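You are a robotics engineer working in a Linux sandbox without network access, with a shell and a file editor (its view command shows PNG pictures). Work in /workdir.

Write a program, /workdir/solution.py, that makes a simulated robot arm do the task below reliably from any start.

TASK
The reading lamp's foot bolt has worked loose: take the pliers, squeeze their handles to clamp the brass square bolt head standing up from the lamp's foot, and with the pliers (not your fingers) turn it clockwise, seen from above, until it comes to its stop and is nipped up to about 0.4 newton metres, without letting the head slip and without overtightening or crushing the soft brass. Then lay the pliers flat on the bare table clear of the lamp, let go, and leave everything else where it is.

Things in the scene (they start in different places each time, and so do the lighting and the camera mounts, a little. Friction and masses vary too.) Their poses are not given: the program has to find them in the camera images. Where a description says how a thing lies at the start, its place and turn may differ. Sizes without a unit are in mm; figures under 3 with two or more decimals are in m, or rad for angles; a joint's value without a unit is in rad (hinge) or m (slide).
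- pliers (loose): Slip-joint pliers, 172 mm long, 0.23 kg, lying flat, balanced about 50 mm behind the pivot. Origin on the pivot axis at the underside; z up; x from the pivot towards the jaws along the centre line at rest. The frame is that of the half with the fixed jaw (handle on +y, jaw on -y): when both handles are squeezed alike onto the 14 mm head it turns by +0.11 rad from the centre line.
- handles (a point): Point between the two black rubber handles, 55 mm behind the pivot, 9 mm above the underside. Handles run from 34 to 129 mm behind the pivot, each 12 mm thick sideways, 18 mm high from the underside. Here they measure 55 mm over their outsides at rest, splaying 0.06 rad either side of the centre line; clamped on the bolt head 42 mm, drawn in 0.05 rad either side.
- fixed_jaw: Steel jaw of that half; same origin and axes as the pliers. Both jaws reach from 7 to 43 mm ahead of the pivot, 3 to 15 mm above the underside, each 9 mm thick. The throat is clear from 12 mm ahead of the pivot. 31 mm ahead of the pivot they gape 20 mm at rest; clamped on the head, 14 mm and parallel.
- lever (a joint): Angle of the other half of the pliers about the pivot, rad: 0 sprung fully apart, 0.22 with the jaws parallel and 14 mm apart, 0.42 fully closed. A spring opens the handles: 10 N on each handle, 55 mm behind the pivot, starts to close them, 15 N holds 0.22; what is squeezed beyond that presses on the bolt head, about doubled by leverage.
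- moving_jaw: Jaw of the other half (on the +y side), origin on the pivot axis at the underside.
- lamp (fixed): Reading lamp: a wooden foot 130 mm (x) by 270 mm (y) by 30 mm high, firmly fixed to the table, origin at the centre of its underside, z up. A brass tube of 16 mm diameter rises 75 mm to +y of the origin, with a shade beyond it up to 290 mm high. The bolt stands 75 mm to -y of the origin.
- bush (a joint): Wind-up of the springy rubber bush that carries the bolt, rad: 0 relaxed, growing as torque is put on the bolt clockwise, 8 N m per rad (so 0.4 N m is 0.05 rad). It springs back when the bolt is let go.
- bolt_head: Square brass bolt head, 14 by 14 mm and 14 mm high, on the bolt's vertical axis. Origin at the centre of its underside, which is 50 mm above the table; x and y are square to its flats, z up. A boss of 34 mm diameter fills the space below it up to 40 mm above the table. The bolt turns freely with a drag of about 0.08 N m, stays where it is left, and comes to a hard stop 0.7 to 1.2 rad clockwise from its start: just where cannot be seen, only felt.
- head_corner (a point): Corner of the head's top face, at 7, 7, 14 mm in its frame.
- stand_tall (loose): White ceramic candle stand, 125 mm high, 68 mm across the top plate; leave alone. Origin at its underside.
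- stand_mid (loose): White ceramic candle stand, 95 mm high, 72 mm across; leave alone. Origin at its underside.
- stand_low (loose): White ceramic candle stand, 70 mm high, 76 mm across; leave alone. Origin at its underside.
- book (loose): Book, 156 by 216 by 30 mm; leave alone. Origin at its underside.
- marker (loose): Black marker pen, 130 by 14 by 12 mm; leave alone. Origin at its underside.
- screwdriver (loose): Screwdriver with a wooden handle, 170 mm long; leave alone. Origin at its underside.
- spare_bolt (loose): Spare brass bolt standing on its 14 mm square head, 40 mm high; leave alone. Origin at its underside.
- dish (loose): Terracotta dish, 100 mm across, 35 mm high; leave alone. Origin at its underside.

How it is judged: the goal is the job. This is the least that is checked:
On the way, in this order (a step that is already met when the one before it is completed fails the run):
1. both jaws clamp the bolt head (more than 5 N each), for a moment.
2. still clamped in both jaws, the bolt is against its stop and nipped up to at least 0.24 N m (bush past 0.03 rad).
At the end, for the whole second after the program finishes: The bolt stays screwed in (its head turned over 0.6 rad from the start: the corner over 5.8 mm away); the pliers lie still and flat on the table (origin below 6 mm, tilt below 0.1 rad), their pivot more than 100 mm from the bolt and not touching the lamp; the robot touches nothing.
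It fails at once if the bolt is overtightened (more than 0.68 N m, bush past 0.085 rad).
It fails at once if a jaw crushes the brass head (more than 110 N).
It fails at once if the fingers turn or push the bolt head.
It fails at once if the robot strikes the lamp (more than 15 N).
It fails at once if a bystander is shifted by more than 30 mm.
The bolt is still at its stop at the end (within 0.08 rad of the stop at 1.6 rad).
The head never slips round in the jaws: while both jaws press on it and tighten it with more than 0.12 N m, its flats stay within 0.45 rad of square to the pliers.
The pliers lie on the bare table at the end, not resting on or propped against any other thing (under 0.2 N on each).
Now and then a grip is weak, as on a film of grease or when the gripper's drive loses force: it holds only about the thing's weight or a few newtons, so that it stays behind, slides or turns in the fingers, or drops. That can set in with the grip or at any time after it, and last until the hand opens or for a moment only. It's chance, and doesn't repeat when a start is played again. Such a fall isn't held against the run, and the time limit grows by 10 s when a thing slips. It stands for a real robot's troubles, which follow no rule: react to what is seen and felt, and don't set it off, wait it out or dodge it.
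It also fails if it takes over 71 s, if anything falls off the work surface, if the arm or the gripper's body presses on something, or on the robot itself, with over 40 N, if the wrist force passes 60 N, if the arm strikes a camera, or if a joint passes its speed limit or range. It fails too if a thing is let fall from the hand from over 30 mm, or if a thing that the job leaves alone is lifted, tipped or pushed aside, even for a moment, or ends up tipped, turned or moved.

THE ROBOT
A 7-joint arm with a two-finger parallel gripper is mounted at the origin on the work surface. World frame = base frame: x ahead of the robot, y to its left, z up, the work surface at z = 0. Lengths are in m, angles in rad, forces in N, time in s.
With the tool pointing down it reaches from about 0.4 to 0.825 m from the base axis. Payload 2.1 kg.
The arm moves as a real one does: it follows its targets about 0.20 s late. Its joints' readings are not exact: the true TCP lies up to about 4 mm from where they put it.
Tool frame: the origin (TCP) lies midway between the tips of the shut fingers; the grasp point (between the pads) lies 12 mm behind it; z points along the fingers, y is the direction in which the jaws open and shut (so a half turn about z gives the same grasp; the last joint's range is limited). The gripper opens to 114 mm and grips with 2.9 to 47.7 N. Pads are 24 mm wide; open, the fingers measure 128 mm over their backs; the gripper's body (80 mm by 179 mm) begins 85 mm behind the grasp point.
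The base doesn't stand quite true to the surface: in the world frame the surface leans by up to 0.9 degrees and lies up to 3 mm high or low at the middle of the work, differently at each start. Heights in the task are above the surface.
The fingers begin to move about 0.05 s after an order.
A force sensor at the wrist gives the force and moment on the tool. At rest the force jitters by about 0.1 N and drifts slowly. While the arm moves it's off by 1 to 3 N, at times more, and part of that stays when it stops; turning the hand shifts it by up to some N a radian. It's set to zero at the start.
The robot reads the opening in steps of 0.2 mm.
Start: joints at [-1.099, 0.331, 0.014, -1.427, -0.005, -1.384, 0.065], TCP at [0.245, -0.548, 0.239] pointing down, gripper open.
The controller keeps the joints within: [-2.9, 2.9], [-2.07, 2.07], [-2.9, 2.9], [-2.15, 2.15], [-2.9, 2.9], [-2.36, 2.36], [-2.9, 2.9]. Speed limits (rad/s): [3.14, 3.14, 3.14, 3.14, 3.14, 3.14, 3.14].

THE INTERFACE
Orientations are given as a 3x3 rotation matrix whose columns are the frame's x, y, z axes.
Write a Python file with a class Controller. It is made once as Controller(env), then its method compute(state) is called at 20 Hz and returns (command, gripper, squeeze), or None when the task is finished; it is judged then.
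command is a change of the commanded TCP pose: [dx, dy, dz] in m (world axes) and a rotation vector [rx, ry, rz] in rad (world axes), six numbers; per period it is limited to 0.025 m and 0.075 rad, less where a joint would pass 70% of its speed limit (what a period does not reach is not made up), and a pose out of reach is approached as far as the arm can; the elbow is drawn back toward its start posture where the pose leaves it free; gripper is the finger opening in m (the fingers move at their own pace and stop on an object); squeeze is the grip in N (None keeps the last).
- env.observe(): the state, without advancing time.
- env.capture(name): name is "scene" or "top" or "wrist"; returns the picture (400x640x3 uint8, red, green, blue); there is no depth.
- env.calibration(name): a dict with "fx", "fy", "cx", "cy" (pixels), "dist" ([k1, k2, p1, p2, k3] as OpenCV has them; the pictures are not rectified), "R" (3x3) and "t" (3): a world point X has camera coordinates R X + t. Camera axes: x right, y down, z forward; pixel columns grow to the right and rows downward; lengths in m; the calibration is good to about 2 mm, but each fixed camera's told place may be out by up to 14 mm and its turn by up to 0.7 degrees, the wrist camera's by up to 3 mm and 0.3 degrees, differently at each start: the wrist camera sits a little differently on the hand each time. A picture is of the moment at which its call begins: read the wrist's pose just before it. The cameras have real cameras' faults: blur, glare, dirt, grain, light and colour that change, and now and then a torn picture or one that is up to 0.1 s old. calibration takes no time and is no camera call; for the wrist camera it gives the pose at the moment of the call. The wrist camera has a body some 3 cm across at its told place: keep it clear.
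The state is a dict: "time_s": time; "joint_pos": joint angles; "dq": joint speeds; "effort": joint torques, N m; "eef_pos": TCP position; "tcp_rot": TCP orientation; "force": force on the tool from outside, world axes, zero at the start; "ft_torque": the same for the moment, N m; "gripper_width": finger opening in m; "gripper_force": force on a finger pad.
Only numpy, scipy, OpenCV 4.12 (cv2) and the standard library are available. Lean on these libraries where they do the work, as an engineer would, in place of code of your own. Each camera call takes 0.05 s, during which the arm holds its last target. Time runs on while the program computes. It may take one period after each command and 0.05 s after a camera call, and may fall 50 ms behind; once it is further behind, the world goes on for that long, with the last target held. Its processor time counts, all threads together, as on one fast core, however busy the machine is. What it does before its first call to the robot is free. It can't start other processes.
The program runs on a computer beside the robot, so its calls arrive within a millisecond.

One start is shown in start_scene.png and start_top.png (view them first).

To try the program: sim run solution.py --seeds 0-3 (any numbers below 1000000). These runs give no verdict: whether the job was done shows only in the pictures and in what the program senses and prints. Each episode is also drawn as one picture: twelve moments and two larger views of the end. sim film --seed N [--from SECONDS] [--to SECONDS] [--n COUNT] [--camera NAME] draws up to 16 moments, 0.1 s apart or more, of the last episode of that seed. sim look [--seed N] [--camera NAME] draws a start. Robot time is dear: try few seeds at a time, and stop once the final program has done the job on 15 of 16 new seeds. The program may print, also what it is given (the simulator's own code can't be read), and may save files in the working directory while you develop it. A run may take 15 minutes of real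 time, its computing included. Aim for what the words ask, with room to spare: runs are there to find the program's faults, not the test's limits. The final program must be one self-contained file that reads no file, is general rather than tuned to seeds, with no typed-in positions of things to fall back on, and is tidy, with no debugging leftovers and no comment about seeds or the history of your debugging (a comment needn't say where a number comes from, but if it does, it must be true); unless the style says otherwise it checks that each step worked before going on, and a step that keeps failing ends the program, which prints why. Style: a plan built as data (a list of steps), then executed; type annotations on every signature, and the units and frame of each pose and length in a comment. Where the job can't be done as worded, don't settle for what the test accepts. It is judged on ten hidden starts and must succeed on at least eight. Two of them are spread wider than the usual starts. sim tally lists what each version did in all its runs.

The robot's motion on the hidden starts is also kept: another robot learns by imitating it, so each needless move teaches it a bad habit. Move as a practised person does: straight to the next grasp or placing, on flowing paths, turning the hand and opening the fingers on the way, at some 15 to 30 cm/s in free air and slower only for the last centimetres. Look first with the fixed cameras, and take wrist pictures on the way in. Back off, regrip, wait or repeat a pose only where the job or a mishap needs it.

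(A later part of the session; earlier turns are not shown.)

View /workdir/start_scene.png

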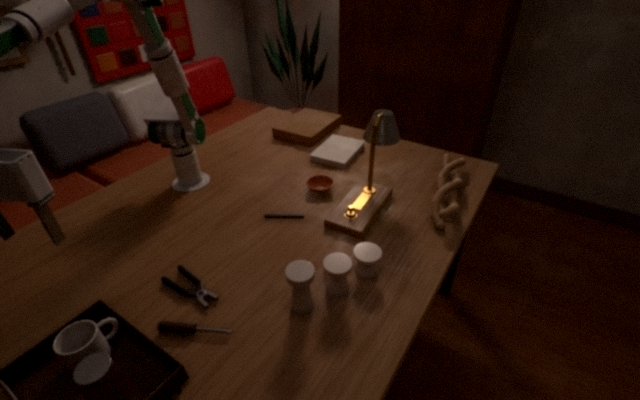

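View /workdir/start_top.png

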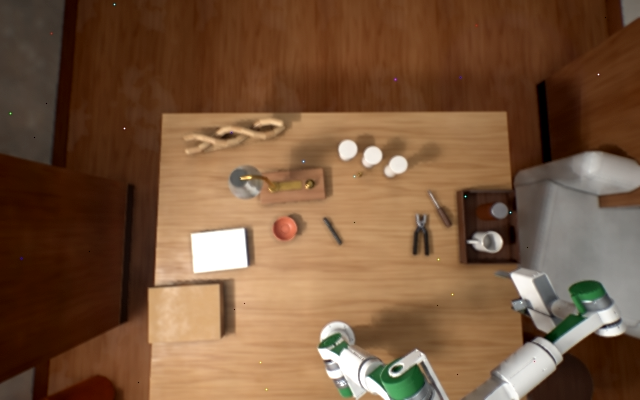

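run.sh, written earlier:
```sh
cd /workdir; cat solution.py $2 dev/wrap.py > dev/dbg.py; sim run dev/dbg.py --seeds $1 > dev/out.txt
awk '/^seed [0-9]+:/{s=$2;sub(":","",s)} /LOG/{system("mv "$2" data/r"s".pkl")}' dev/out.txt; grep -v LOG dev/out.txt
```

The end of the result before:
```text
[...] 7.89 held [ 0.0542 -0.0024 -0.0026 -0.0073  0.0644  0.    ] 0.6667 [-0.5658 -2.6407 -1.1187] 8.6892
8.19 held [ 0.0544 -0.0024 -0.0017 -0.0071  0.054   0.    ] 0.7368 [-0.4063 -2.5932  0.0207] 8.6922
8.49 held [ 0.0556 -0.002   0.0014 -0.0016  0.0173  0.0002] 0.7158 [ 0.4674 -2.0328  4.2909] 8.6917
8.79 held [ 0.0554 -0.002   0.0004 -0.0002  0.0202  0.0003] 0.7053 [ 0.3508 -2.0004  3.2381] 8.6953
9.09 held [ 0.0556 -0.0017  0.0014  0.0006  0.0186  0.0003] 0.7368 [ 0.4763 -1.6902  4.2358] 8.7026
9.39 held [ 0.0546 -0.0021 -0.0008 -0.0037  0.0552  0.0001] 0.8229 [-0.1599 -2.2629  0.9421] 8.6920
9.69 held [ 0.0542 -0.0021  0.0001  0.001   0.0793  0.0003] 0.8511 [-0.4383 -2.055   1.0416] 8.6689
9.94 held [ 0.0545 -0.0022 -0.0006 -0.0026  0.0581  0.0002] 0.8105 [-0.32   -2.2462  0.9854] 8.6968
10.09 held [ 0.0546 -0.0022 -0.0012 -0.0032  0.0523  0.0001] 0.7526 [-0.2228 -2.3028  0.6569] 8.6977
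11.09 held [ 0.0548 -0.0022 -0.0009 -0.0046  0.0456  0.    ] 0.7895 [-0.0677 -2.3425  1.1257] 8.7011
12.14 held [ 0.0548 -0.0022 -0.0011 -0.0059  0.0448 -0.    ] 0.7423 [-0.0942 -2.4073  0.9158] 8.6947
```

```bash
cd /workdir; cat > dev/ed.py <<'E'
s=open('/workdir/solution.py').read()
def rep(a,b):
    global s
    assert a in s,a
    s=s.replace(a,b);open('/workdir/solution.py','w').write(s)
def cut(a,b,new):
    global s
    i=s.index(a);j=s.index(b,i) if b else len(s)
    s=s[:i]+new+s[j:];open('/workdir/solution.py','w').write(s)
E
PYTHONPATH=dev python3 - <<'E'
from ed import *
rep("GRIP_X = -0.055\n","GRIP_X = -0.051  # near the balance point\n")
rep("+ [GRIP_X, 0.0215]","+ [-0.055, 0.0215]")
rep("CARRY_WIDTH = 0.0535","CARRY_WIDTH = 0.053")
rep("20.0, 44.0","20.0, 46.0")
rep("0.0562 - self.arm.width) / 0.067","0.0557 - self.arm.width) / 0.063")
rep("arm.width < 0.0545","arm.width < CARRY_WIDTH + 0.001")
rep("np.arange(14.0, 56.0, 3.0)","np.arange(14.0, 58.0, 3.0)")
cut("        held = compose(invert(hand), fit.pose)\n        if fit.matched > 0.55","        if self.odd_pictures >= 2",'''        shifted = compose(invert(compose(hand, self.gripped)), fit.pose)
        slip = np.r_[place(shifted, BITE) - BITE, shifted[3]]
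        self.note('held', slip * 1e3, fit.matched, self.arm.pad_force)
        slip[2] -= np.clip(slip[2], -0.002, 0.006)  # light on the jaws alone changes this much
        if fit.matched > 0.55:
            self.slip += 0.4 * (slip - self.slip)
            jaws = make_pose(*(BITE + self.slip[:3]), self.slip[3])
            self.held = compose(self.gripped, compose(jaws, make_pose(*-BITE)))
        odd = fit.matched < 0.45 or (np.abs(slip) > [0.008, 0.012, 0.007, 0.15]).any()
        self.odd_pictures = self.odd_pictures + 1 if odd else 0
''')
rep("        self.empty_periods = self.weak_periods = self.odd_pictures = 0\n        self.bolt =","        self.slip = np.zeros(4)  # of the jaws since then: x, y, z (m) and yaw (rad), pliers frame\n        self.empty_periods = self.weak_periods = self.odd_pictures = 0\n        self.bolt =")
rep("        self.held = self.gripped.copy()\n","        self.held, self.slip = self.gripped.copy(), np.zeros(4)\n")
E
bash dev/run.sh 6,8,11,23; python3 dev/show.py 6,8,11,23 STEP grip touch clamped spot; python3 dev/show.py 8,11 turn | awk 'NR%4==0'
```

```text
seed 6: ran (34.41 s, 1.21 s of it while the program computed)
  peaks (forces smoothed over 0.04 s; joint_speed as a share of its limit): {'wrist_N': 10.7, 'joint_speed': 0.35}
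  printed:
    6.4 s, grip the handles: there was room only for a leaning grip.
    Bolt turned 1.32 rad and nipped up to 0.38 N m.
    Done.
seed 8: ran (46.77 s, 1.82 s of it while the program computed)
  peaks (forces smoothed over 0.04 s; joint_speed as a share of its limit): {'wrist_N': 30.73, 'joint_speed': 0.33}
  printed:
    Bolt turned 1.20 rad and nipped up to 0.40 N m.
    25.0 s, let go: the fingers have not let go.
    31.8 s, let go: the fingers have not let go.
    38.6 s, let go: the fingers have not let go.
    45.5 s, let go: the fingers have not let go.
    Giving up: this step keeps failing.
seed 11: ran (47.36 s, 1.86 s of it while the program computed)
  peaks (forces smoothed over 0.04 s; joint_speed as a share of its limit): {'wrist_N': 35.3, 'joint_speed': 0.53}
  printed:
    Bolt turned 0.96 rad and nipped up to 0.41 N m.
    25.4 s, let go: the fingers have not let go.
    32.4 s, let go: the fingers have not let go.
    39.2 s, let go: the fingers have not let go.
    46.1 s, let go: the fingers have not let go.
    Giving up: this step keeps failing.
seed 23: ran (34.93 s, 1.43 s of it while the program computed)
  peaks (forces smoothed over 0.04 s; joint_speed as a share of its limit): {'wrist_N': 20.83, 'joint_speed': 0.37}
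  printed:
    6.4 s, grip the handles: there was room only for a leaning grip.
    10.3 s, let go: the fingers have not let go.
    Bolt turned 1.27 rad and nipped up to 0.39 N m.
    Done.
seed 6 drawn, picture: /workdir/pics/film_53_6.png
seed 8 drawn, picture: /workdir/pics/film_53_8.png
seed 11 drawn, picture: /workdir/pics/film_53_11.png
seed 23 drawn, picture: /workdir/pics/film_53_23.png
4 run
== 6
0.00 STEP survey
1.56 grip [-0.0555  0.      0.0076  0.      0.6     0.    ] 0.0148
1.56 STEP reach
6.06 STEP grip
6.36 spot [ 0.4925 -0.2404  0.0021 -1.6905  0.      0.    ]
6.36 STEP lay_down
9.81 touch [ 0.4985 -0.1836  0.0105 -1.6884  0.6051  0.0005] [ 0.4992 -0.1844 -0.0047 -1.6905  0.6009  0.    ]
9.81 STEP let_go
10.01 grip [-0.051   0.      0.0025  0.      0.      0.    ] 0.1206
10.01 STEP reach
13.06 STEP grip
13.36 STEP carry
17.66 STEP seat
19.61 STEP clamp
20.41 clamped 0.0410 45.8787
20.41 STEP tighten
28.51 STEP unclamp
29.61 spot [ 0.5016 -0.1854  0.0022 -0.3063  0.      0.    ]
29.61 STEP lay_down
32.01 touch [ 0.4539 -0.1689  0.0055 -0.3027 -0.0022  0.    ] [ 0.4542 -0.1688 -0.0102 -0.302  -0.0037  0.    ]
32.01 STEP let_go
32.21 STEP withdraw
33.11 STEP None
== 8
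0.00 STEP survey
1.57 grip [-0.051   0.      0.0025  0.      0.      0.    ] 0.0629
1.57 STEP reach
5.27 STEP grip
5.57 STEP carry
9.62 STEP seat
11.47 STEP clamp
12.27 clamped 0.0406 45.9267
12.27 STEP tighten
21.42 STEP unclamp
22.52 spot [ 0.4374  0.0754 -0.0006 -0.119   0.      0.    ]
22.52 STEP lay_down
24.77 touch [ 0.3845  0.0807  0.0005 -0.1177  0.0033 -0.001 ] [ 0.3854  0.0815 -0.0125 -0.1183  0.0006  0.    ]
24.77 STEP let_go
24.97 STEP search
26.42 grip [-0.051   0.      0.0025  0.      0.      0.    ] 0.0749
26.42 STEP reach
29.12 STEP grip
29.42 spot [ 0.4374  0.0754 -0.0006 -0.1277  0.      0.    ]
29.42 STEP lay_down
31.57 touch [ 0.3859  0.0817  0.0005 -0.1276  0.0032 -0.0011] [ 0.3863  0.0819 -0.0129 -0.1277  0.0006  0.    ]
31.57 STEP let_go
31.77 STEP search
33.22 grip [-0.051   0.      0.0025  0.      0.      0.    ] 0.0756
33.22 STEP reach
35.97 STEP grip
36.27 spot [ 0.4374  0.0754 -0.0006 -0.1361  0.      0.    ]
36.27 STEP lay_down
38.42 touch [ 0.3858  0.0821  0.0004 -0.1373  0.0035 -0.0004] [ 0.3862  0.0824 -0.013  -0.1361  0.001  -0.    ]
38.42 STEP let_go
38.62 STEP search
40.07 grip [-0.051   0.      0.0025  0.      0.      0.    ] 0.0755
40.07 STEP reach
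42.82 STEP grip
43.12 spot [ 0.4374  0.0754 -0.0006 -0.1414  0.      0.    ]
43.12 STEP lay_down
45.27 touch [ 0.386   0.0823  0.0005 -0.1424  0.0032 -0.0002] [ 0.3865  0.0826 -0.0129 -0.1414  0.0006  0.    ]
45.27 STEP let_go
45.47 STEP None
== 11
0.00 STEP survey
1.62 grip [-0.051   0.      0.0025  0.      0.      0.    ] 0.0819
1.62 STEP reach
5.62 touch [ 0.4329 -0.1949 -0.0017 -2.9738 -0.0022 -0.0005] [ 0.4335 -0.1956 -0.0028 -2.9733  0.     -0.    ]
5.62 STEP grip
5.92 STEP carry
10.78 STEP seat
12.72 STEP clamp
13.53 clamped 0.0408 45.9219
13.53 STEP tighten
21.12 STEP unclamp
22.23 spot [ 0.3431 -0.3314 -0.0047 -0.217   0.      0.    ]
22.23 STEP lay_down
25.23 touch [ 0.2938 -0.3187 -0.0024 -0.2068  0.0019  0.0012] [ 0.2949 -0.3186 -0.0162 -0.2072 -0.0022  0.    ]
25.23 STEP let_go
25.43 STEP search
26.88 grip [-0.051   0.      0.0025  0.      0.      0.    ] 0.1139
26.88 STEP reach
29.61 touch [ 0.2917 -0.3196 -0.0022 -0.221   0.0025 -0.    ] [ 0.2921 -0.3199 -0.0036 -0.2235 -0.     -0.    ]
29.61 STEP grip
29.91 spot [ 0.3431 -0.3314 -0.0047 -0.2235  0.      0.    ]
29.91 STEP lay_down
32.16 touch [ 0.2923 -0.3198 -0.0024 -0.2229  0.0062  0.    ] [ 0.2929 -0.32   -0.0159 -0.2235  0.0025  0.    ]
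32.16 STEP let_go
32.36 STEP search
33.81 grip [-0.051   0.      0.0025  0.      0.      0.    ] 0.1158
33.81 STEP reach
36.45 touch [ 0.2931 -0.3209 -0.0022 -0.2121  0.0024 -0.0002] [ 0.2933 -0.3213 -0.0035 -0.2128 -0.     -0.    ]
36.45 STEP grip
36.75 spot [ 0.3431 -0.3314 -0.0047 -0.2128  0.      0.    ]
36.75 STEP lay_down
39.00 touch [ 0.2923 -0.3203 -0.0023 -0.212   0.005   0.0015] [ 0.2929 -0.3206 -0.0159 -0.2128  0.0024  0.    ]
39.00 STEP let_go
39.20 STEP search
40.65 grip [-0.051   0.      0.0025  0.      0.      0.    ] 0.1162
40.65 STEP reach
43.31 touch [ 0.2931 -0.3213 -0.0021 -0.1965  0.0021  0.0002] [ 0.2934 -0.3218 -0.0033 -0.1985  0.     -0.    ]
43.31 STEP grip
43.61 spot [ 0.3431 -0.3314 -0.0047 -0.1985  0.      0.    ]
43.61 STEP lay_down
45.86 touch [ 0.2921 -0.3211 -0.0023 -0.1983  0.0048  0.0015] [ 0.2928 -0.3213 -0.0161 -0.1985  0.0021  0.    ]
45.86 STEP let_go
46.06 STEP None
== 23
0.00 STEP survey
1.58 grip [-0.0541  0.      0.006   0.      0.4     0.    ] -0.0095
1.58 STEP reach
6.13 STEP grip
6.43 spot [ 0.5011 -0.1383  0.0067  1.5901  0.      0.    ]
6.43 STEP lay_down
10.08 touch [ 0.5014 -0.1921  0.0098  1.5973  0.4055  0.006 ] [ 0.5021 -0.1919 -0.0016  1.5901  0.3996 -0.    ]
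10.08 STEP let_go
10.28 STEP search
11.73 grip [-0.051   0.      0.0025  0.      0.      0.    ] 0.1072
11.73 STEP reach
14.43 STEP grip
14.72 STEP carry
18.02 STEP seat
19.93 STEP clamp
20.73 clamped 0.0406 45.8854
20.73 STEP tighten
28.57 STEP unclamp
29.68 spot [ 0.435  -0.1752  0.0054 -0.4697  0.      0.    ]
29.68 STEP lay_down
32.48 touch [ 0.3894 -0.1512  0.0061 -0.4714  0.0033 -0.0002] [ 0.3904 -0.1511 -0.007  -0.4704 -0.0009  0.    ]
32.48 STEP let_go
32.67 STEP withdraw
33.62 STEP None
12.37 turn 0.0301 -0.0010 -0.0867 0.0800 -0.0818 [-0.2647  1.0317] 0.0406
12.57 turn 0.0884 0.0304 0.0652 0.0800 0.1166 [-1.5786  3.0921] 0.0406
12.77 turn 0.1239 0.0827 0.0773 -0.0697 0.0754 [-1.691   2.6031] 0.0406
12.97 turn 0.1452 0.1231 0.0664 -0.0697 0.1319 [-1.529   1.5757] 0.0406
13.17 turn 0.1730 0.1501 0.0669 -0.0697 0.1112 [-0.9387  0.6547] 0.0406
13.37 turn 0.1993 0.1769 0.0711 -0.0697 0.0858 [-0.498  -0.2812] 0.0406
13.57 turn 0.2262 0.2022 0.0647 -0.0697 0.1342 [-0.4843 -0.368 ] 0.0406
13.77 turn 0.2538 0.2284 0.0486 -0.0697 0.0343 [-0.4545 -0.35  ] 0.0406
13.97 turn 0.2801 0.2557 0.0609 -0.0697 0.1003 [-0.3968 -0.3552] 0.0406
14.17 turn 0.3074 0.2825 0.0629 -0.0697 0.0912 [ 0.2102 -0.767 ] 0.0406
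14.37 turn 0.3326 0.3092 0.0650 -0.0697 0.0835 [ 0.7522 -0.9779] 0.0406
14.57 turn 0.3597 0.3382 0.0681 -0.0697 0.0384 [ 0.8828 -1.0118] 0.0406
14.77 turn 0.3873 0.3639 0.0764 -0.0697 0.1334 [ 1.0856 -1.035 ] 0.0406
14.97 turn 0.4126 0.3866 0.0679 -0.0697 0.1138 [ 0.9875 -0.9591] 0.0406
15.17 turn 0.4331 0.4084 0.0621 -0.0697 0.1298 [ 0.7005 -0.7417] 0.0406
15.37 turn 0.4579 0.4324 0.0654 -0.0697 0.1024 [0.4268 0.0345] 0.0406
15.57 turn 0.4823 0.4574 0.0677 -0.0697 0.1171 [0.3411 0.5195] 0.0406
15.77 turn 0.5074 0.4827 0.0625 -0.0697 0.2426 [0.405 0.721] 0.0406
15.97 turn 0.5328 0.5082 0.0621 -0.0697 0.1876 [0.4864 0.8662] 0.0406
16.17 turn 0.5585 0.5337 0.0661 -0.0697 0.1849 [0.1691 1.2004] 0.0406
16.37 turn 0.5836 0.5593 0.0592 -0.0697 0.1596 [-0.5028  1.5731] 0.0406
16.57 turn 0.6113 0.5855 0.0514 -0.0697 0.2119 [-1.0497  1.802 ] 0.0406
16.77 turn 0.6391 0.6135 0.0474 -0.0697 0.0890 [-1.4448  1.7079] 0.0406
16.97 turn 0.6670 0.6418 0.0570 -0.0697 0.1607 [-1.549   1.4521] 0.0406
17.17 turn 0.6956 0.6699 0.0501 -0.0697 0.1327 [-1.4484  1.0831] 0.0406
17.37 turn 0.7240 0.6986 0.0554 -0.0697 0.1592 [-1.0192  0.5691] 0.0406
17.57 turn 0.7523 0.7269 0.0499 -0.0697 0.1655 [-0.5485  0.143 ] 0.0406
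17.77 turn 0.7807 0.7553 0.0551 -0.0697 0.1257 [-0.1045 -0.1824] 0.0406
17.97 turn 0.8085 0.7831 0.0608 -0.0697 0.2591 [-0.1537 -0.2664] 0.0406
18.17 turn 0.8367 0.8106 0.0516 -0.0697 0.2307 [-0.1306 -0.2349] 0.0406
18.37 turn 0.8640 0.8385 0.0527 -0.0697 0.2077 [-0.1081 -0.2739] 0.0406
18.57 turn 0.8916 0.8659 0.0506 -0.0697 0.2460 [-0.0832 -0.212 ] 0.0406
18.77 turn 0.9187 0.8934 0.0494 -0.0697 0.2698 [ 0.1316 -0.1479] 0.0406
18.97 turn 0.9459 0.9205 0.0550 -0.0697 0.2294 [ 0.5692 -0.1416] 0.0406
19.17 turn 0.9730 0.9473 0.0550 -0.0697 0.2605 [ 0.904 -0.005] 0.0406
19.37 turn 1.0009 0.9742 0.0555 -0.0697 0.2307 [1.0272 0.2044] 0.0406
19.57 turn 1.0274 1.0014 0.0548 -0.0697 0.2523 [1.2178 0.3481] 0.0406
19.77 turn 1.0548 1.0286 0.0542 -0.0697 0.2858 [1.5528 0.5972] 0.0406
19.97 turn 1.0814 1.0558 0.0520 -0.0697 0.2883 [2.0508 0.8331] 0.0406
20.17 turn 1.1091 1.0829 0.0566 -0.0697 0.2836 [1.6818 0.984 ] 0.0406
20.37 turn 1.1371 1.1106 0.0512 -0.0697 0.3439 [0.1868 1.1372] 0.0406
20.57 turn 1.1647 1.1386 0.0467 -0.0697 0.3030 [-0.231   1.1566] 0.0406
20.77 turn 1.1919 1.1658 0.1060 -0.0697 0.3506 [-0.1898  0.9476] 0.0406
20.97 turn 1.1972 1.1880 0.2146 -0.0697 0.4969 [-1.166   0.6959] 0.0406
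21.17 turn 1.1992 1.1983 0.2473 -0.0697 0.5299 [-2.4051  0.7164] 0.0406
21.37 turn 1.1993 1.2012 0.2575 -0.0697 0.5263 [-3.7289 -0.8142] 0.0406
13.62 turn 0.0289 0.0004 -0.0226 0.0800 -0.0697 [-0.1863 -0.1664] 0.0408
13.82 turn 0.0821 0.0268 0.1120 0.0800 0.0184 [-2.4882  1.0298] 0.0408
14.03 turn 0.1083 0.0719 0.1339 0.0800 0.0668 [-2.7205  1.2292] 0.0408
14.22 turn 0.1303 0.1075 0.1232 -0.0184 0.0877 [-2.6262  0.8469] 0.0408
14.43 turn 0.1553 0.1316 0.1173 -0.0184 0.0730 [-2.0732  0.6597] 0.0408
14.62 turn 0.1806 0.1558 0.1159 -0.0184 0.1076 [-1.343   0.4526] 0.0408
14.82 turn 0.2060 0.1807 0.1134 -0.0184 0.0545 [-0.6641  0.0884] 0.0408
15.03 turn 0.2308 0.2057 0.1151 -0.0184 0.1009 [-0.2141 -0.2866] 0.0408
15.22 turn 0.2554 0.2298 0.1091 -0.0184 0.0659 [-0.1422 -0.2339] 0.0408
15.43 turn 0.2806 0.2544 0.1118 -0.0184 0.0953 [0.3297 0.4893] 0.0408
15.62 turn 0.3056 0.2793 0.1037 -0.0184 0.1051 [0.6326 1.0333] 0.0408
15.82 turn 0.3321 0.3051 0.0985 -0.0184 0.1258 [0.7793 1.4384] 0.0408
16.02 turn 0.3582 0.3319 0.1058 -0.0184 0.1308 [0.8199 1.5862] 0.0408
16.23 turn 0.3852 0.3586 0.1037 -0.0184 0.1711 [0.814 1.584] 0.0408
16.43 turn 0.4124 0.3861 0.1007 -0.0184 0.0776 [0.7838 1.3793] 0.0408
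16.62 turn 0.4400 0.4139 0.1063 -0.0184 0.1084 [0.6536 1.079 ] 0.0408
16.82 turn 0.4670 0.4416 0.1105 -0.0184 0.1119 [0.4649 0.6911] 0.0408
17.02 turn 0.4946 0.4690 0.1064 -0.0184 0.1794 [0.2754 0.2903] 0.0408
17.23 turn 0.5218 0.4965 0.1019 -0.0184 0.1687 [-0.0449 -0.0003] 0.0408
17.43 turn 0.5496 0.5239 0.1065 -0.0184 0.1381 [-0.142  -0.3647] 0.0408
17.62 turn 0.5769 0.5511 0.1107 -0.0184 0.1626 [-0.1565 -0.3776] 0.0408
17.82 turn 0.6032 0.5778 0.1025 -0.0184 0.1448 [-0.0929 -0.3396] 0.0408
18.02 turn 0.6305 0.6045 0.1072 -0.0184 0.1913 [-0.0826 -0.3639] 0.0408
18.23 turn 0.6571 0.6311 0.0993 -0.0184 0.1429 [-0.7227 -0.1645] 0.0408
18.43 turn 0.6839 0.6575 0.1023 -0.0184 0.1824 [-1.2744  0.0488] 0.0408
18.62 turn 0.7097 0.6839 0.1020 -0.0184 0.1532 [-1.677   0.1328] 0.0408
18.82 turn 0.7364 0.7103 0.1054 -0.0184 0.1378 [-1.8614  0.0918] 0.0408
19.02 turn 0.7624 0.7363 0.0981 -0.0184 0.1451 [-1.8174  0.3891] 0.0408
19.23 turn 0.7891 0.7626 0.1020 -0.0184 0.1590 [-1.5916  0.6133] 0.0408
19.43 turn 0.8158 0.7891 0.1027 -0.0184 0.1265 [-1.1792  0.8014] 0.0408
19.62 turn 0.8430 0.8158 0.0952 -0.0184 0.1977 [-0.7392  0.9341] 0.0408
19.82 turn 0.8709 0.8432 0.0940 -0.0184 0.2388 [-0.2481  1.0358] 0.0408
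20.02 turn 0.8987 0.8713 0.0943 -0.0184 0.1815 [-0.261   1.0354] 0.0408
20.23 turn 0.9258 0.8993 0.0973 -0.0184 0.1449 [-0.3082  0.9632] 0.0408
20.43 turn 0.9516 0.9254 0.1540 -0.0184 0.2732 [1.1538 0.8836] 0.0408
20.62 turn 0.9578 0.9466 0.2520 -0.0184 0.4048 [1.3149 0.4772] 0.0408
20.82 turn 0.9598 0.9559 0.2885 -0.0184 0.3954 [1.1938 0.2201] 0.0408
21.02 turn 0.9598 0.9589 0.3044 -0.0184 0.3935 [0.9605 0.0113] 0.0408
```

```bash
cd /workdir; (python3 dev/show.py 8 log 4.9 5.9; python3 dev/show.py 8 log 24.4 25.5; python3 dev/show.py 11 log 5.3 6.2; python3 dev/show.py 11 log 24.9 25.8;python3 dev/show.py 6 log 31.7 32.5; python3 dev/show.py 8,11,6,23 held0; python3 dev/show.py 23 log 4.8 7.2 | awk 'NR%2') | tr -s ' '; sim film --seed 23 --from 5 --to 8 --n 4;  python3 dev/pics.py 23 3.5 12
```

View /workdir/pics/film_53_23.png

```text
== 8
4.92 reach [ 542.2 -173.3 15.2 -1568.5] [-0.8 1.7 0.3] [0. 0. 0.02] 69.9 0.0
4.97 reach [ 542.2 -173.3 12.8 -1568.5] [-1.6 0.9 0.7] [-0. 0.01 0.03] 69.9 0.0
5.02 reach [ 542.3 -173. 10.6 -1568. ] [-1.2 0.5 0.1] [0. 0. 0.02] 69.9 0.0
5.07 reach [ 542.4 -172.7 8.4 -1567.3] [-1.4 1.1 -0.2] [ 0. -0.01 0.02] 69.9 0.0
5.12 reach [ 542.5 -172.5 6.5 -1566.8] [-1.2 1.4 -0.1] [-0. 0. 0.01] 69.9 0.0
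5.17 reach [ 542.6 -172.3 4.8 -1566.3] [-0.6 0.6 -0.1] [ 0.01 -0. 0.01] 69.9 0.0
5.22 reach [ 542.6 -172.2 3.4 -1565.9] [-0.4 1.1 0.1] [0.01 0. 0.02] 69.9 0.0
5.27 grip [ 542.6 -172.1 2.3 -1565.6] [-0.9 1.5 -0.1] [0. 0. 0.02] 69.9 0.0
5.32 grip [ 542.7 -172.1 1.5 -1565.4] [-1.1 1.1 0. ] [-0. 0. 0.01] 69.9 0.0
5.37 grip [ 542.7 -172.1 1. -1565.2] [-1. 0.6 -0.2] [0. 0.01 0.02] 67.1 0.0
5.42 grip [ 542.7 -172.1 0.7 -1565.1] [-0.9 0.6 -0.1] [0. 0. 0.02] 61.6 0.0
5.47 grip [ 542.7 -172.1 0.5 -1565.2] [-1.2 0.9 0.5] [ 0.02 -0.17 0.02] 56.3 1.0
5.52 grip [ 542.9 -172.1 0.5 -1565. ] [-0.1 0.7 0.6] [-0.02 -0.14 0.01] 54.2 9.4
5.57 carry [ 542.9 -172. 0.4 -1564.7] [-0.1 1.2 1.7] [-0. -0.16 0. ] 53.7 9.9
5.62 carry [ 542.8 -172. 0.4 -1564.6] [0. 1.1 2.2] [ 0.02 -0.17 0.01] 53.3 10.1
5.67 carry [ 542.8 -172. 0.4 -1564.4] [0.2 0.7 1.5] [-0.02 -0.23 0.02] 53.3 9.6
5.72 carry [ 542.7 -171.9 0.5 -1564. ] [0.9 0.7 0.6] [-0.07 -0.32 0.02] 53.3 8.9
5.77 carry [ 541.9 -171.7 0.5 -1564.6] [ 0.7 0.7 -1.4] [-0.06 -0.3 0.02] 53.3 9.4
5.82 carry [ 539.9 -171.2 0.9 -1561.4] [ 0.5 1.6 -2.5] [-0.02 -0.06 0.03] 53.3 9.1
5.87 carry [ 537.8 -170.8 2.7 -1559.2] [-0.9 1.2 -3.3] [0.04 0.01 0.02] 53.3 9.1
== 8
24.42 lay_down [ 384.9 81.5 8.5 -117.1] [ 2.5 0.3 -2.2] [ 0.01 0.01 -0.04] 53.3 9.0
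24.47 lay_down [ 384.8 81.2 6.9 -117.3] [ 3.6 0. -1.5] [ 0.01 0.01 -0.04] 53.3 9.0
24.52 lay_down [ 384.7 81. 5.4 -117.4] [ 3.3 -0.2 -1.9] [ 0.01 0.01 -0.04] 53.3 9.0
24.57 lay_down [ 384.7 80.8 4. -117.5] [ 3. 0.1 -2.4] [ 0.01 0.01 -0.04] 53.3 9.0
24.62 lay_down [ 384.7 80.7 2.7 -117.6] [ 3.8 0.2 -2.1] [ 0.02 0.01 -0.04] 53.3 9.0
24.67 lay_down [ 384.7 80.7 1.4 -117.7] [ 3.4 -0.2 -2.9] [ 0.02 0.01 -0.04] 53.3 9.0
24.72 lay_down [ 384.5 80.7 0.6 -117.7] [ 2.3 0.5 11.2] [ 0.17 0.29 -0.04] 53.3 10.4
24.77 let_go [ 384.5 80.7 0.5 -117.7] [-0.5 1.1 22.5] [ 0.24 0.79 -0.03] 53.3 14.4
24.82 let_go [ 384.5 80.7 0.4 -117.7] [-2.6 1.3 30.8] [ 0.17 1.3 -0.04] 53.3 17.5
24.87 let_go [ 385. 82. 0.4 -125.3] [-2.8 5.1 29. ] [ 0.47 1.25 -0.15] 56.1 14.7
24.92 let_go [ 385.3 84.6 0.6 -125.4] [-2. 8. 23.3] [ 1.06 1.08 -0.19] 61.4 11.9
24.97 search [ 385.5 87.1 0.7 -123.9] [-0.4 10.3 20.3] [ 1.46 1. -0.21] 66.7 10.3
25.02 search [ 385.6 88.2 0.8 -122.2] [-0. 10.5 18.2] [ 1.54 0.88 -0.21] 68.8 9.0
25.07 search [ 385.6 88.5 0.8 -120.6] [ 0.7 9.8 14.6] [ 1.55 0.67 -0.18] 69.6 7.4
25.12 search [ 385.5 88.7 0.9 -119.2] [1.5 8.6 9.9] [ 1.54 0.37 -0.13] 69.7 5.1
25.17 search [ 385.8 86.2 0.9 -109.8] [ 3.6 -0.6 -1.6] [-0.07 -0.03 -0.04] 69.9 0.0
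25.22 search [ 386. 82.3 2.3 -122. ] [ 2.7 -0.7 -0.2] [-0.02 -0.02 -0.03] 69.9 0.0
25.27 search [ 384.7 81.3 4.7 -119.7] [3.8 1.2 0. ] [ 0. -0.01 -0.04] 69.9 0.0
25.32 search [ 382.9 81.8 8.6 -123.2] [ 3.7 0.2 -0.3] [-0. 0. -0.04] 69.9 0.0
25.37 search [ 381.7 82.4 13.9 -125.2] [ 3.6 -1. 0.2] [-0. 0.04 -0.03] 69.9 0.0
25.42 search [ 382.5 83.4 20.2 -125.5] [ 3.6 -0.6 -0.6] [ 0.01 -0.01 -0.03] 69.9 0.0
25.47 search [ 384. 84.3 27. -125.6] [ 3.8 1.9 -0.6] [ 0.01 -0.01 -0.04] 69.9 0.0
== 11
5.33 reach [ 432.8 -194.7 5. -2975.5] [-1.4 1.7 0.1] [ 0.01 0.01 -0.02] 69.9 0.0
5.38 reach [ 432.9 -194.8 3.1 -2975.3] [-1.5 1.8 0.4] [ 0. 0.02 -0.02] 69.9 0.0
5.42 reach [ 432.9 -194.8 1.5 -2975.1] [-0.6 1.5 0.7] [ 0.01 0.01 -0.01] 69.9 0.0
5.47 reach [ 432.9 -194.8 0. -2974.9] [-0.8 1.2 0.1] [ 0.01 0.01 -0.01] 69.9 0.0
5.53 reach [ 432.9 -194.9 -1.1 -2974.8] [-0.3 1.5 0.2] [ 0.01 0.01 -0.02] 69.9 0.0
5.58 reach [ 432.9 -194.9 -1.6 -2973.6] [-0.9 1.6 4.4] [-0. 0.02 -0.01] 69.9 1.7
5.62 grip [ 432.9 -194.9 -1.7 -2973.8] [-1.3 1.7 7.7] [-0.2 0.05 -0.06] 69.9 3.8
5.67 grip [ 432.8 -194.9 -1.8 -2971.9] [-1.3 1.8 7.8] [-0.17 0.02 -0.03] 69.9 4.0
5.72 grip [ 432.9 -196.4 -1.8 -2967. ] [-2. -1.2 3.7] [-0.38 0.12 -0.05] 67.1 1.7
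5.78 grip [ 433.4 -198. -1.8 -2970.1] [ 0.1 -0.4 2.2] [-0.25 -0.21 -0.01] 61.6 0.9
5.83 grip [ 432.5 -198.8 -1.9 -2966.5] [-0.1 -1.6 2. ] [-0.23 -0.11 -0.02] 56.3 2.6
5.88 grip [ 432.6 -198.7 -1.8 -2974.7] [ 0.4 -1.2 1.7] [-0.55 -0.16 -0.01] 54.2 10.1
5.92 carry [ 432.4 -198.3 -1.8 -2973.9] [ 0.5 -1.2 1.7] [-0.63 -0.18 -0.01] 53.7 10.5
5.97 carry [ 432.3 -198.1 -1.8 -2972.8] [ 0.4 -1.3 1.8] [-0.65 -0.23 -0. ] 53.3 10.6
6.03 carry [ 432. -197.9 -1.8 -2969.2] [ 0.5 -1.4 1.2] [-0.57 -0.29 0.05] 53.3 10.5
6.08 carry [ 431.7 -197.1 -1.7 -2970.2] [-0.2 -0.8 1.1] [-0.55 -0.22 -0. ] 53.3 10.4
6.12 carry [ 431.1 -195.7 -1.6 -2970.5] [ 0.1 -1.3 0.1] [-0.44 -0.13 -0.01] 53.3 10.0
6.17 carry [ 430.4 -191.7 -1.1 -2972.6] [-2.3 0. -3.1] [-0.19 0.1 0.04] 53.3 9.1
== 11
24.93 lay_down [ 294. -319.1 3. -207.6] [ 0.5 -0.1 -2.3] [0.01 0. 0. ] 53.3 9.2
24.98 lay_down [ 294. -319. 1.8 -207.6] [ 0.1 0.3 -2.2] [ 0.01 -0. 0. ] 53.3 9.2
25.02 lay_down [ 294. -318.9 0.5 -207.6] [ 1. 0.3 -2.2] [ 0.01 -0. -0.01] 53.3 9.2
25.07 lay_down [ 294.1 -318.8 -0.7 -207.6] [ 1.1 0.1 -2.6] [ 0.01 -0. 0.01] 53.3 9.2
25.12 lay_down [ 294. -318.7 -1.8 -208.1] [ 0.4 -0.2 -0.8] [-0.02 0.05 0. ] 53.3 9.2
25.18 lay_down [ 293.9 -318.7 -2.2 -207.3] [0.9 0.5 8.6] [-0.07 0.02 -0. ] 53.3 12.4
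25.23 let_go [ 293.8 -318.7 -2.4 -206.8] [ 0.8 2.2 17.1] [ 0.01 0.01 -0.01] 53.1 16.0
25.27 let_go [ 293.8 -318.7 -2.5 -206.7] [-0.3 4.1 25. ] [ 0.22 0.35 -0.02] 53.1 19.5
25.32 let_go [ 294.3 -317.3 -2.5 -211.4] [-1.9 7.3 31.7] [ 0.76 0.55 -0.08] 56.1 16.2
25.38 let_go [ 294.9 -314.8 -2.3 -214.9] [-0.7 12.3 32.3] [ 1.69 0.25 -0.08] 61.4 16.6
25.43 search [ 295.4 -312.3 -2. -214.7] [ 0.4 14.7 31. ] [ 2.19 0.23 -0.09] 66.7 15.8
25.48 search [ 295.6 -311.3 -1.9 -214.3] [ 0.1 14.5 27.9] [ 2.26 0.24 -0.11] 68.8 14.1
25.52 search [ 295.7 -310.9 -1.8 -214.1] [ 0.2 13.3 24.7] [ 2.12 0.21 -0.1 ] 69.4 12.2
25.57 search [ 295.7 -310.8 -1.8 -214. ] [ 0.6 10.9 17.8] [ 1.76 0.11 -0.07] 69.7 8.8
25.62 search [ 295.7 -310.8 -1.6 -213. ] [1.5 7.1 5.9] [ 1.09 -0.09 -0.01] 69.9 2.9
25.68 search [ 296.4 -315.2 -0.8 -206.5] [ 2.4 -0.5 -1.8] [-0.18 -0.21 0. ] 69.9 0.0
25.73 search [ 293.5 -314.3 1.6 -212.7] [ 1. 1.6 -0.5] [0. 0.03 0. ] 69.9 0.0
25.77 search [ 292. -312.6 5.4 -219.8] [0.6 1.1 0.4] [ 0.01 0.02 -0.02] 69.9 0.0
== 6
31.71 lay_down [ 453.9 -169. 11.9 -302.6] [-2.2 0.2 -2.8] [ 0.02 0.06 -0.04] 53.3 9.4
31.76 lay_down [ 453.9 -168.9 10.5 -302.7] [-2.7 -0.3 -2.6] [ 0.01 0.06 -0.04] 53.3 9.4
31.81 lay_down [ 453.9 -168.9 9.2 -302.7] [-2.8 -0.1 -2.5] [ 0.02 0.07 -0.04] 53.3 9.4
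31.86 lay_down [ 453.9 -168.9 8. -302.7] [-1.9 0. -2. ] [ 0.02 0.05 -0.05] 53.3 9.4
31.91 lay_down [ 453.9 -168.9 6.7 -302.7] [-2.4 0.4 -2.2] [ 0.02 0.06 -0.05] 53.3 9.4
31.96 lay_down [ 453.9 -168.8 5.7 -302.7] [-3.3 0.4 2.9] [ 0.2 0.16 -0.05] 53.3 9.1
32.01 let_go [ 453.9 -168.9 5.5 -302.7] [-4.6 1.3 9. ] [ 0.52 0.54 -0.04] 53.3 9.9
32.06 let_go [ 454. -169.1 5. -309.2] [-4.7 2. 12.6] [ 0.5 0.77 -0.05] 53.3 9.8
32.11 let_go [ 455.7 -169.7 4.4 -302.8] [-1. 0.5 0.6] [ 0.05 0.04 -0.03] 56.1 0.0
32.16 let_go [ 457.4 -170.3 4.1 -306.6] [-1.3 0.5 0.4] [ 0.02 0.04 -0.05] 61.6 0.0
32.21 withdraw [ 456.2 -169.6 3.9 -306.7] [-2.6 0.3 -0.5] [ 0.02 0.06 -0.04] 66.9 0.0
32.26 withdraw [ 454.6 -168.9 4. -305.8] [-1.9 -0.7 0.3] [ 0.01 0.05 -0.04] 69.0 0.0
32.31 withdraw [ 453.3 -168.3 3.9 -305.3] [-2.7 -0.2 1. ] [ 0.04 0.1 -0.04] 69.6 0.0
32.36 withdraw [ 453.1 -168.2 4. -304.5] [-1.9 -0. 0.5] [ 0.02 0.05 -0.04] 69.9 0.0
32.41 withdraw [ 453.1 -168.4 4.8 -304. ] [-1.8 -0. 0.6] [ 0.02 0.05 -0.05] 69.9 0.0
32.46 withdraw [ 453. -168.4 6.5 -303.4] [-2. 0.9 0.4] [ 0.02 0.04 -0.04] 69.9 0.0
== 8
5.27 held0 [ 0.052 0. -0.0031 0. -0.0006 0. ]
29.12 held0 [ 0.0514 0. -0.0027 -0. -0.0006 0. ]
35.97 held0 [ 0.0516 -0. -0.0026 -0. -0.001 0. ]
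42.82 held0 [ 0.0514 0. -0.0027 0. -0.0006 0. ]
== 11
5.62 held0 [ 0.0505 0. -0.0036 0. 0.0022 0. ]
29.61 held0 [ 0.0514 -0. -0.0037 -0. -0.0025 0. ]
36.45 held0 [ 0.0513 -0. -0.0037 -0. -0.0024 0. ]
43.31 held0 [ 0.0513 -0. -0.0036 -0. -0.0021 -0. ]
== 6
6.06 held0 [ 0.0512 -0. 0.0251 -0. -0.6009 0. ]
13.06 held0 [ 0.0502 0. -0.0028 -0. 0.0037 0. ]
== 23
6.13 held0 [ 0.052 -0. 0.0147 -0. -0.3996 0. ]
14.43 held0 [ 0.0508 -0. -0.0027 0. 0.0009 -0. ]
== 23
4.88 reach [ 635. -231.9 85.2 1589.5] [-7. 0.2 1. ] [ 0.26 -0. 0.03] 69.9 0.0
4.98 reach [ 637.2 -229. 73.7 1592.9] [-4.6 0.8 1.3] [ 0.25 -0.02 0.03] 69.9 0.0
5.13 reach [ 639.6 -223.3 56.7 1600.1] [-6.8 0.8 0.1] [ 0.26 -0.01 0.03] 69.9 0.0
5.23 reach [ 640.7 -221. 49.9 1602.4] [-5.5 0.1 -0.7] [ 0.32 -0.03 0.04] 69.9 0.0
5.33 reach [ 640.5 -222.2 45.2 1600.8] [-5.8 -0.2 -0.1] [ 0.26 -0.02 0.02] 69.9 0.0
5.48 reach [ 639.2 -224.9 39.1 1595. ] [-6. -0.4 -0.9] [ 0.26 -0.02 0.04] 69.9 0.0
5.58 reach [ 638.6 -226.2 35. 1592.5] [-5.7 0. -0.8] [ 0.24 -0.02 0.02] 69.9 0.0
5.68 reach [ 638.6 -225.7 30.1 1593. ] [-6.4 0.8 -0.1] [ 0.25 -0.03 0.03] 69.9 0.0
5.78 reach [ 638.5 -225.4 25.3 1593.5] [-6.8 -0.3 -0.2] [ 0.26 -0.02 0.02] 69.9 0.0
5.88 reach [ 638.5 -225.2 21. 1593.8] [-6. -0.2 0.5] [ 0.26 -0.03 0.02] 69.9 0.0
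5.98 reach [ 638.5 -225.1 17.3 1593.6] [-6.3 -0.2 0.7] [ 0.26 -0.01 0.03] 69.9 0.0
6.08 reach [ 638.2 -224.9 14.5 1593.1] [-6. -0.2 0.4] [ 0.26 -0.02 0.05] 69.9 0.0
6.18 grip [ 637.5 -224.9 12.6 1593.6] [-5.7 -1.1 0.3] [ 0.26 -0.03 0.04] 69.9 0.0
6.28 grip [ 636.7 -224.8 11.5 1594. ] [-6.1 0.1 0.3] [ 0.26 -0.02 0.03] 61.6 0.0
6.38 grip [ 635.9 -224.9 11.2 1592.1] [-5.5 -0.5 -0.1] [ 0.29 0.11 -0.01] 54.2 9.6
6.48 lay_down [ 636.1 -225.1 11.2 1594.1] [-6.2 -0.5 -0.8] [0.35 0.13 0. ] 53.3 9.6
6.58 lay_down [ 636.9 -224.8 11.5 1593.4] [-6. -1.5 -2.1] [0.43 0.06 0.02] 53.3 9.5
6.68 lay_down [ 637.9 -224.2 13.2 1594.7] [-5.3 -0.9 -2. ] [ 0.45 -0.07 0.07] 53.3 9.4
6.78 lay_down [ 636.9 -224.2 19.1 1595.6] [-5.7 -0.9 -2.5] [ 0.49 -0.02 0.04] 53.3 9.4
6.88 lay_down [ 637.7 -224.8 31.9 1594.4] [-6.2 -0.5 -2.8] [ 0.45 -0.04 0.04] 53.3 9.4
6.98 lay_down [ 638.4 -225.2 46.9 1593. ] [-5.8 -0. -2.6] [ 0.45 -0.05 0.04] 53.3 9.4
7.08 lay_down [ 638.6 -225.3 62.2 1592.2] [-5.5 -0.2 -2.1] [ 0.44 -0.03 0.04] 53.3 9.4
7.18 lay_down [ 638.6 -225.4 77.4 1591.9] [-6.1 0.4 -2.4] [ 0.44 -0.02 0.03] 53.3 9.4
picture: /workdir/pics/part_1_23.png
```

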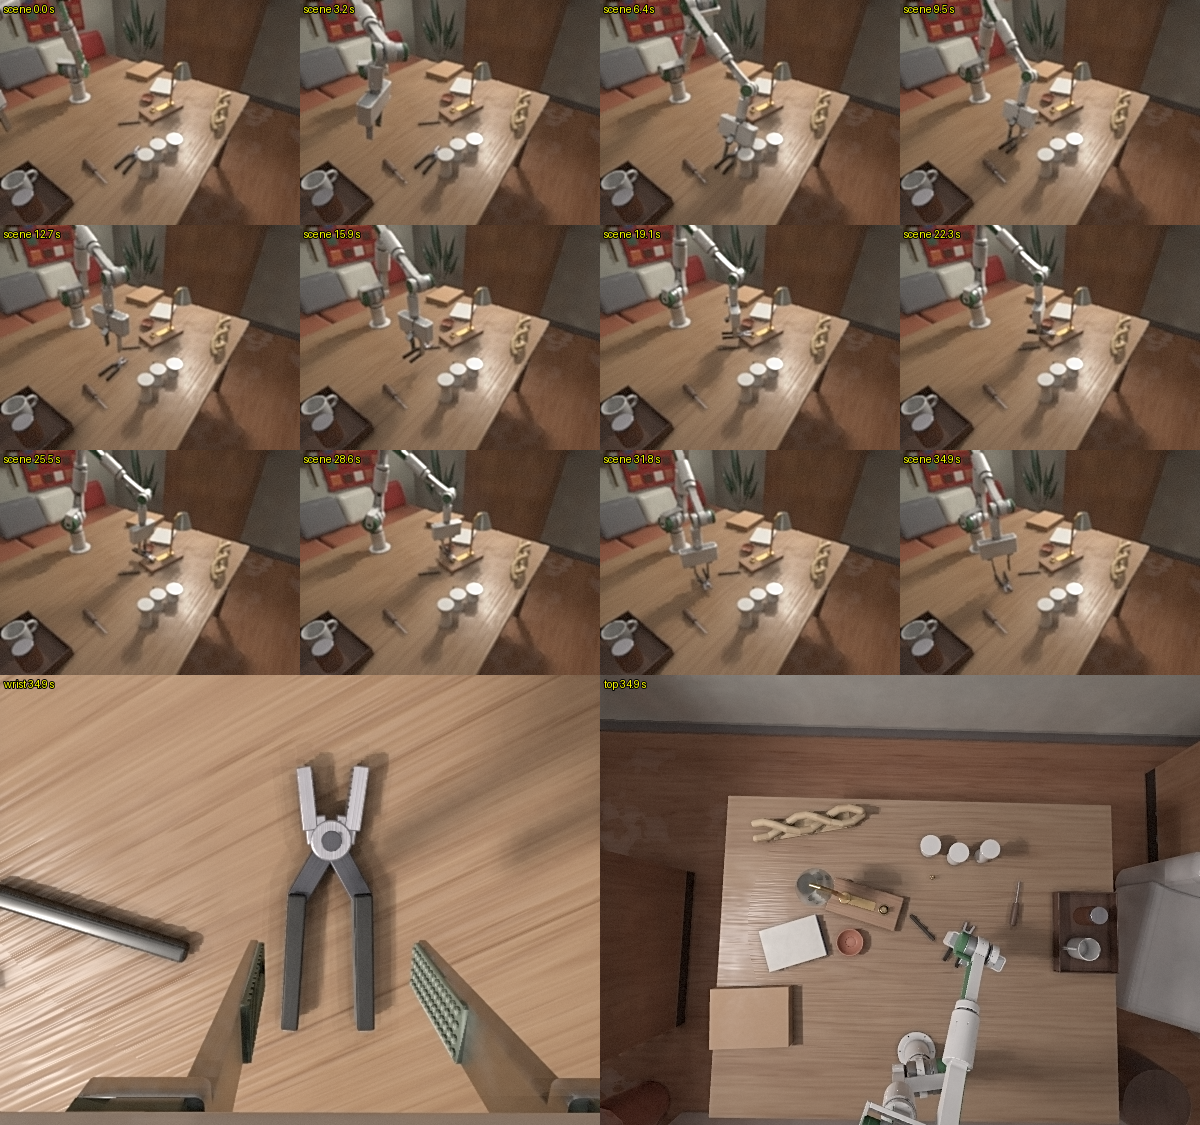

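```bash
cd /workdir; sim tally; cat > dev/t6.py <<'E'
import pickle,numpy as np
from scipy.ndimage import uniform_filter1d
Ls=[pickle.load(open(f'data/r{s}.pkl','rb'))[2] for s in(6,23,8)]
for d in(.05,.07,.09,.11):
  o=[]
  for tau in(.09,.11,.13,.15,.17):
    E=[]
    for L in Ls:
        t=np.array([l[1]['time_s'] for l in L]);u=np.array([l[4][2] for l in L]);p=np.array([l[2][2] for l in L])
        tc=np.r_[t[1:]-.05,t[-1]];T=np.arange(0,t[-1],.005);U=u[np.clip(np.searchsorted(tc,T-d+1e-6)-1,0,None)]
        from scipy.signal import lfilter
        a=np.exp(-.005/tau);y=lfilter([0,1-a],[1,-a],U-U[0])+U[0];e=p-np.interp(t,T,y);E.append(np.std(e-uniform_filter1d(e,60)))
    o.append(np.mean(E)*1e3)
  print(d,np.round(o,2))
E
python3 dev/t6.py
```

```text
version 1, dev/probe0.py: 40 runs, on seeds 0-39; peak wrist force 1 N, highest fall 0 mm, largest shift of a thing to be left alone 0 mm
version 2, dev/probe1.py: 4 runs, on seeds 2,6,9,11; peak wrist force 1 N, highest fall 0 mm, largest shift of a thing to be left alone 0 mm
version 3, dev/dbg.py: 2 runs, on seeds 0,3; peak wrist force 10 N, highest fall 0 mm, largest shift of a thing to be left alone 0 mm
version 4, dev/dbg.py: 3 runs, on seeds 1-2,9; peak wrist force 8 N, highest fall 0 mm, largest shift of a thing to be left alone 0 mm
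version 5, dev/dbg.py: 4 runs, on seeds 6,8,11,23; peak wrist force 35 N, highest fall 0 mm, largest shift of a thing to be left alone 0 mm
The program as it stands hasn't run.
0.05 [4.51 3.55 2.67 1.97 1.63]
0.07 [3.62 2.66 1.84 1.39 1.58]
0.09 [2.53 1.65 1.12 1.38 2.1 ]
0.11 [1.6  0.99 1.25 2.03 2.9 ]
```

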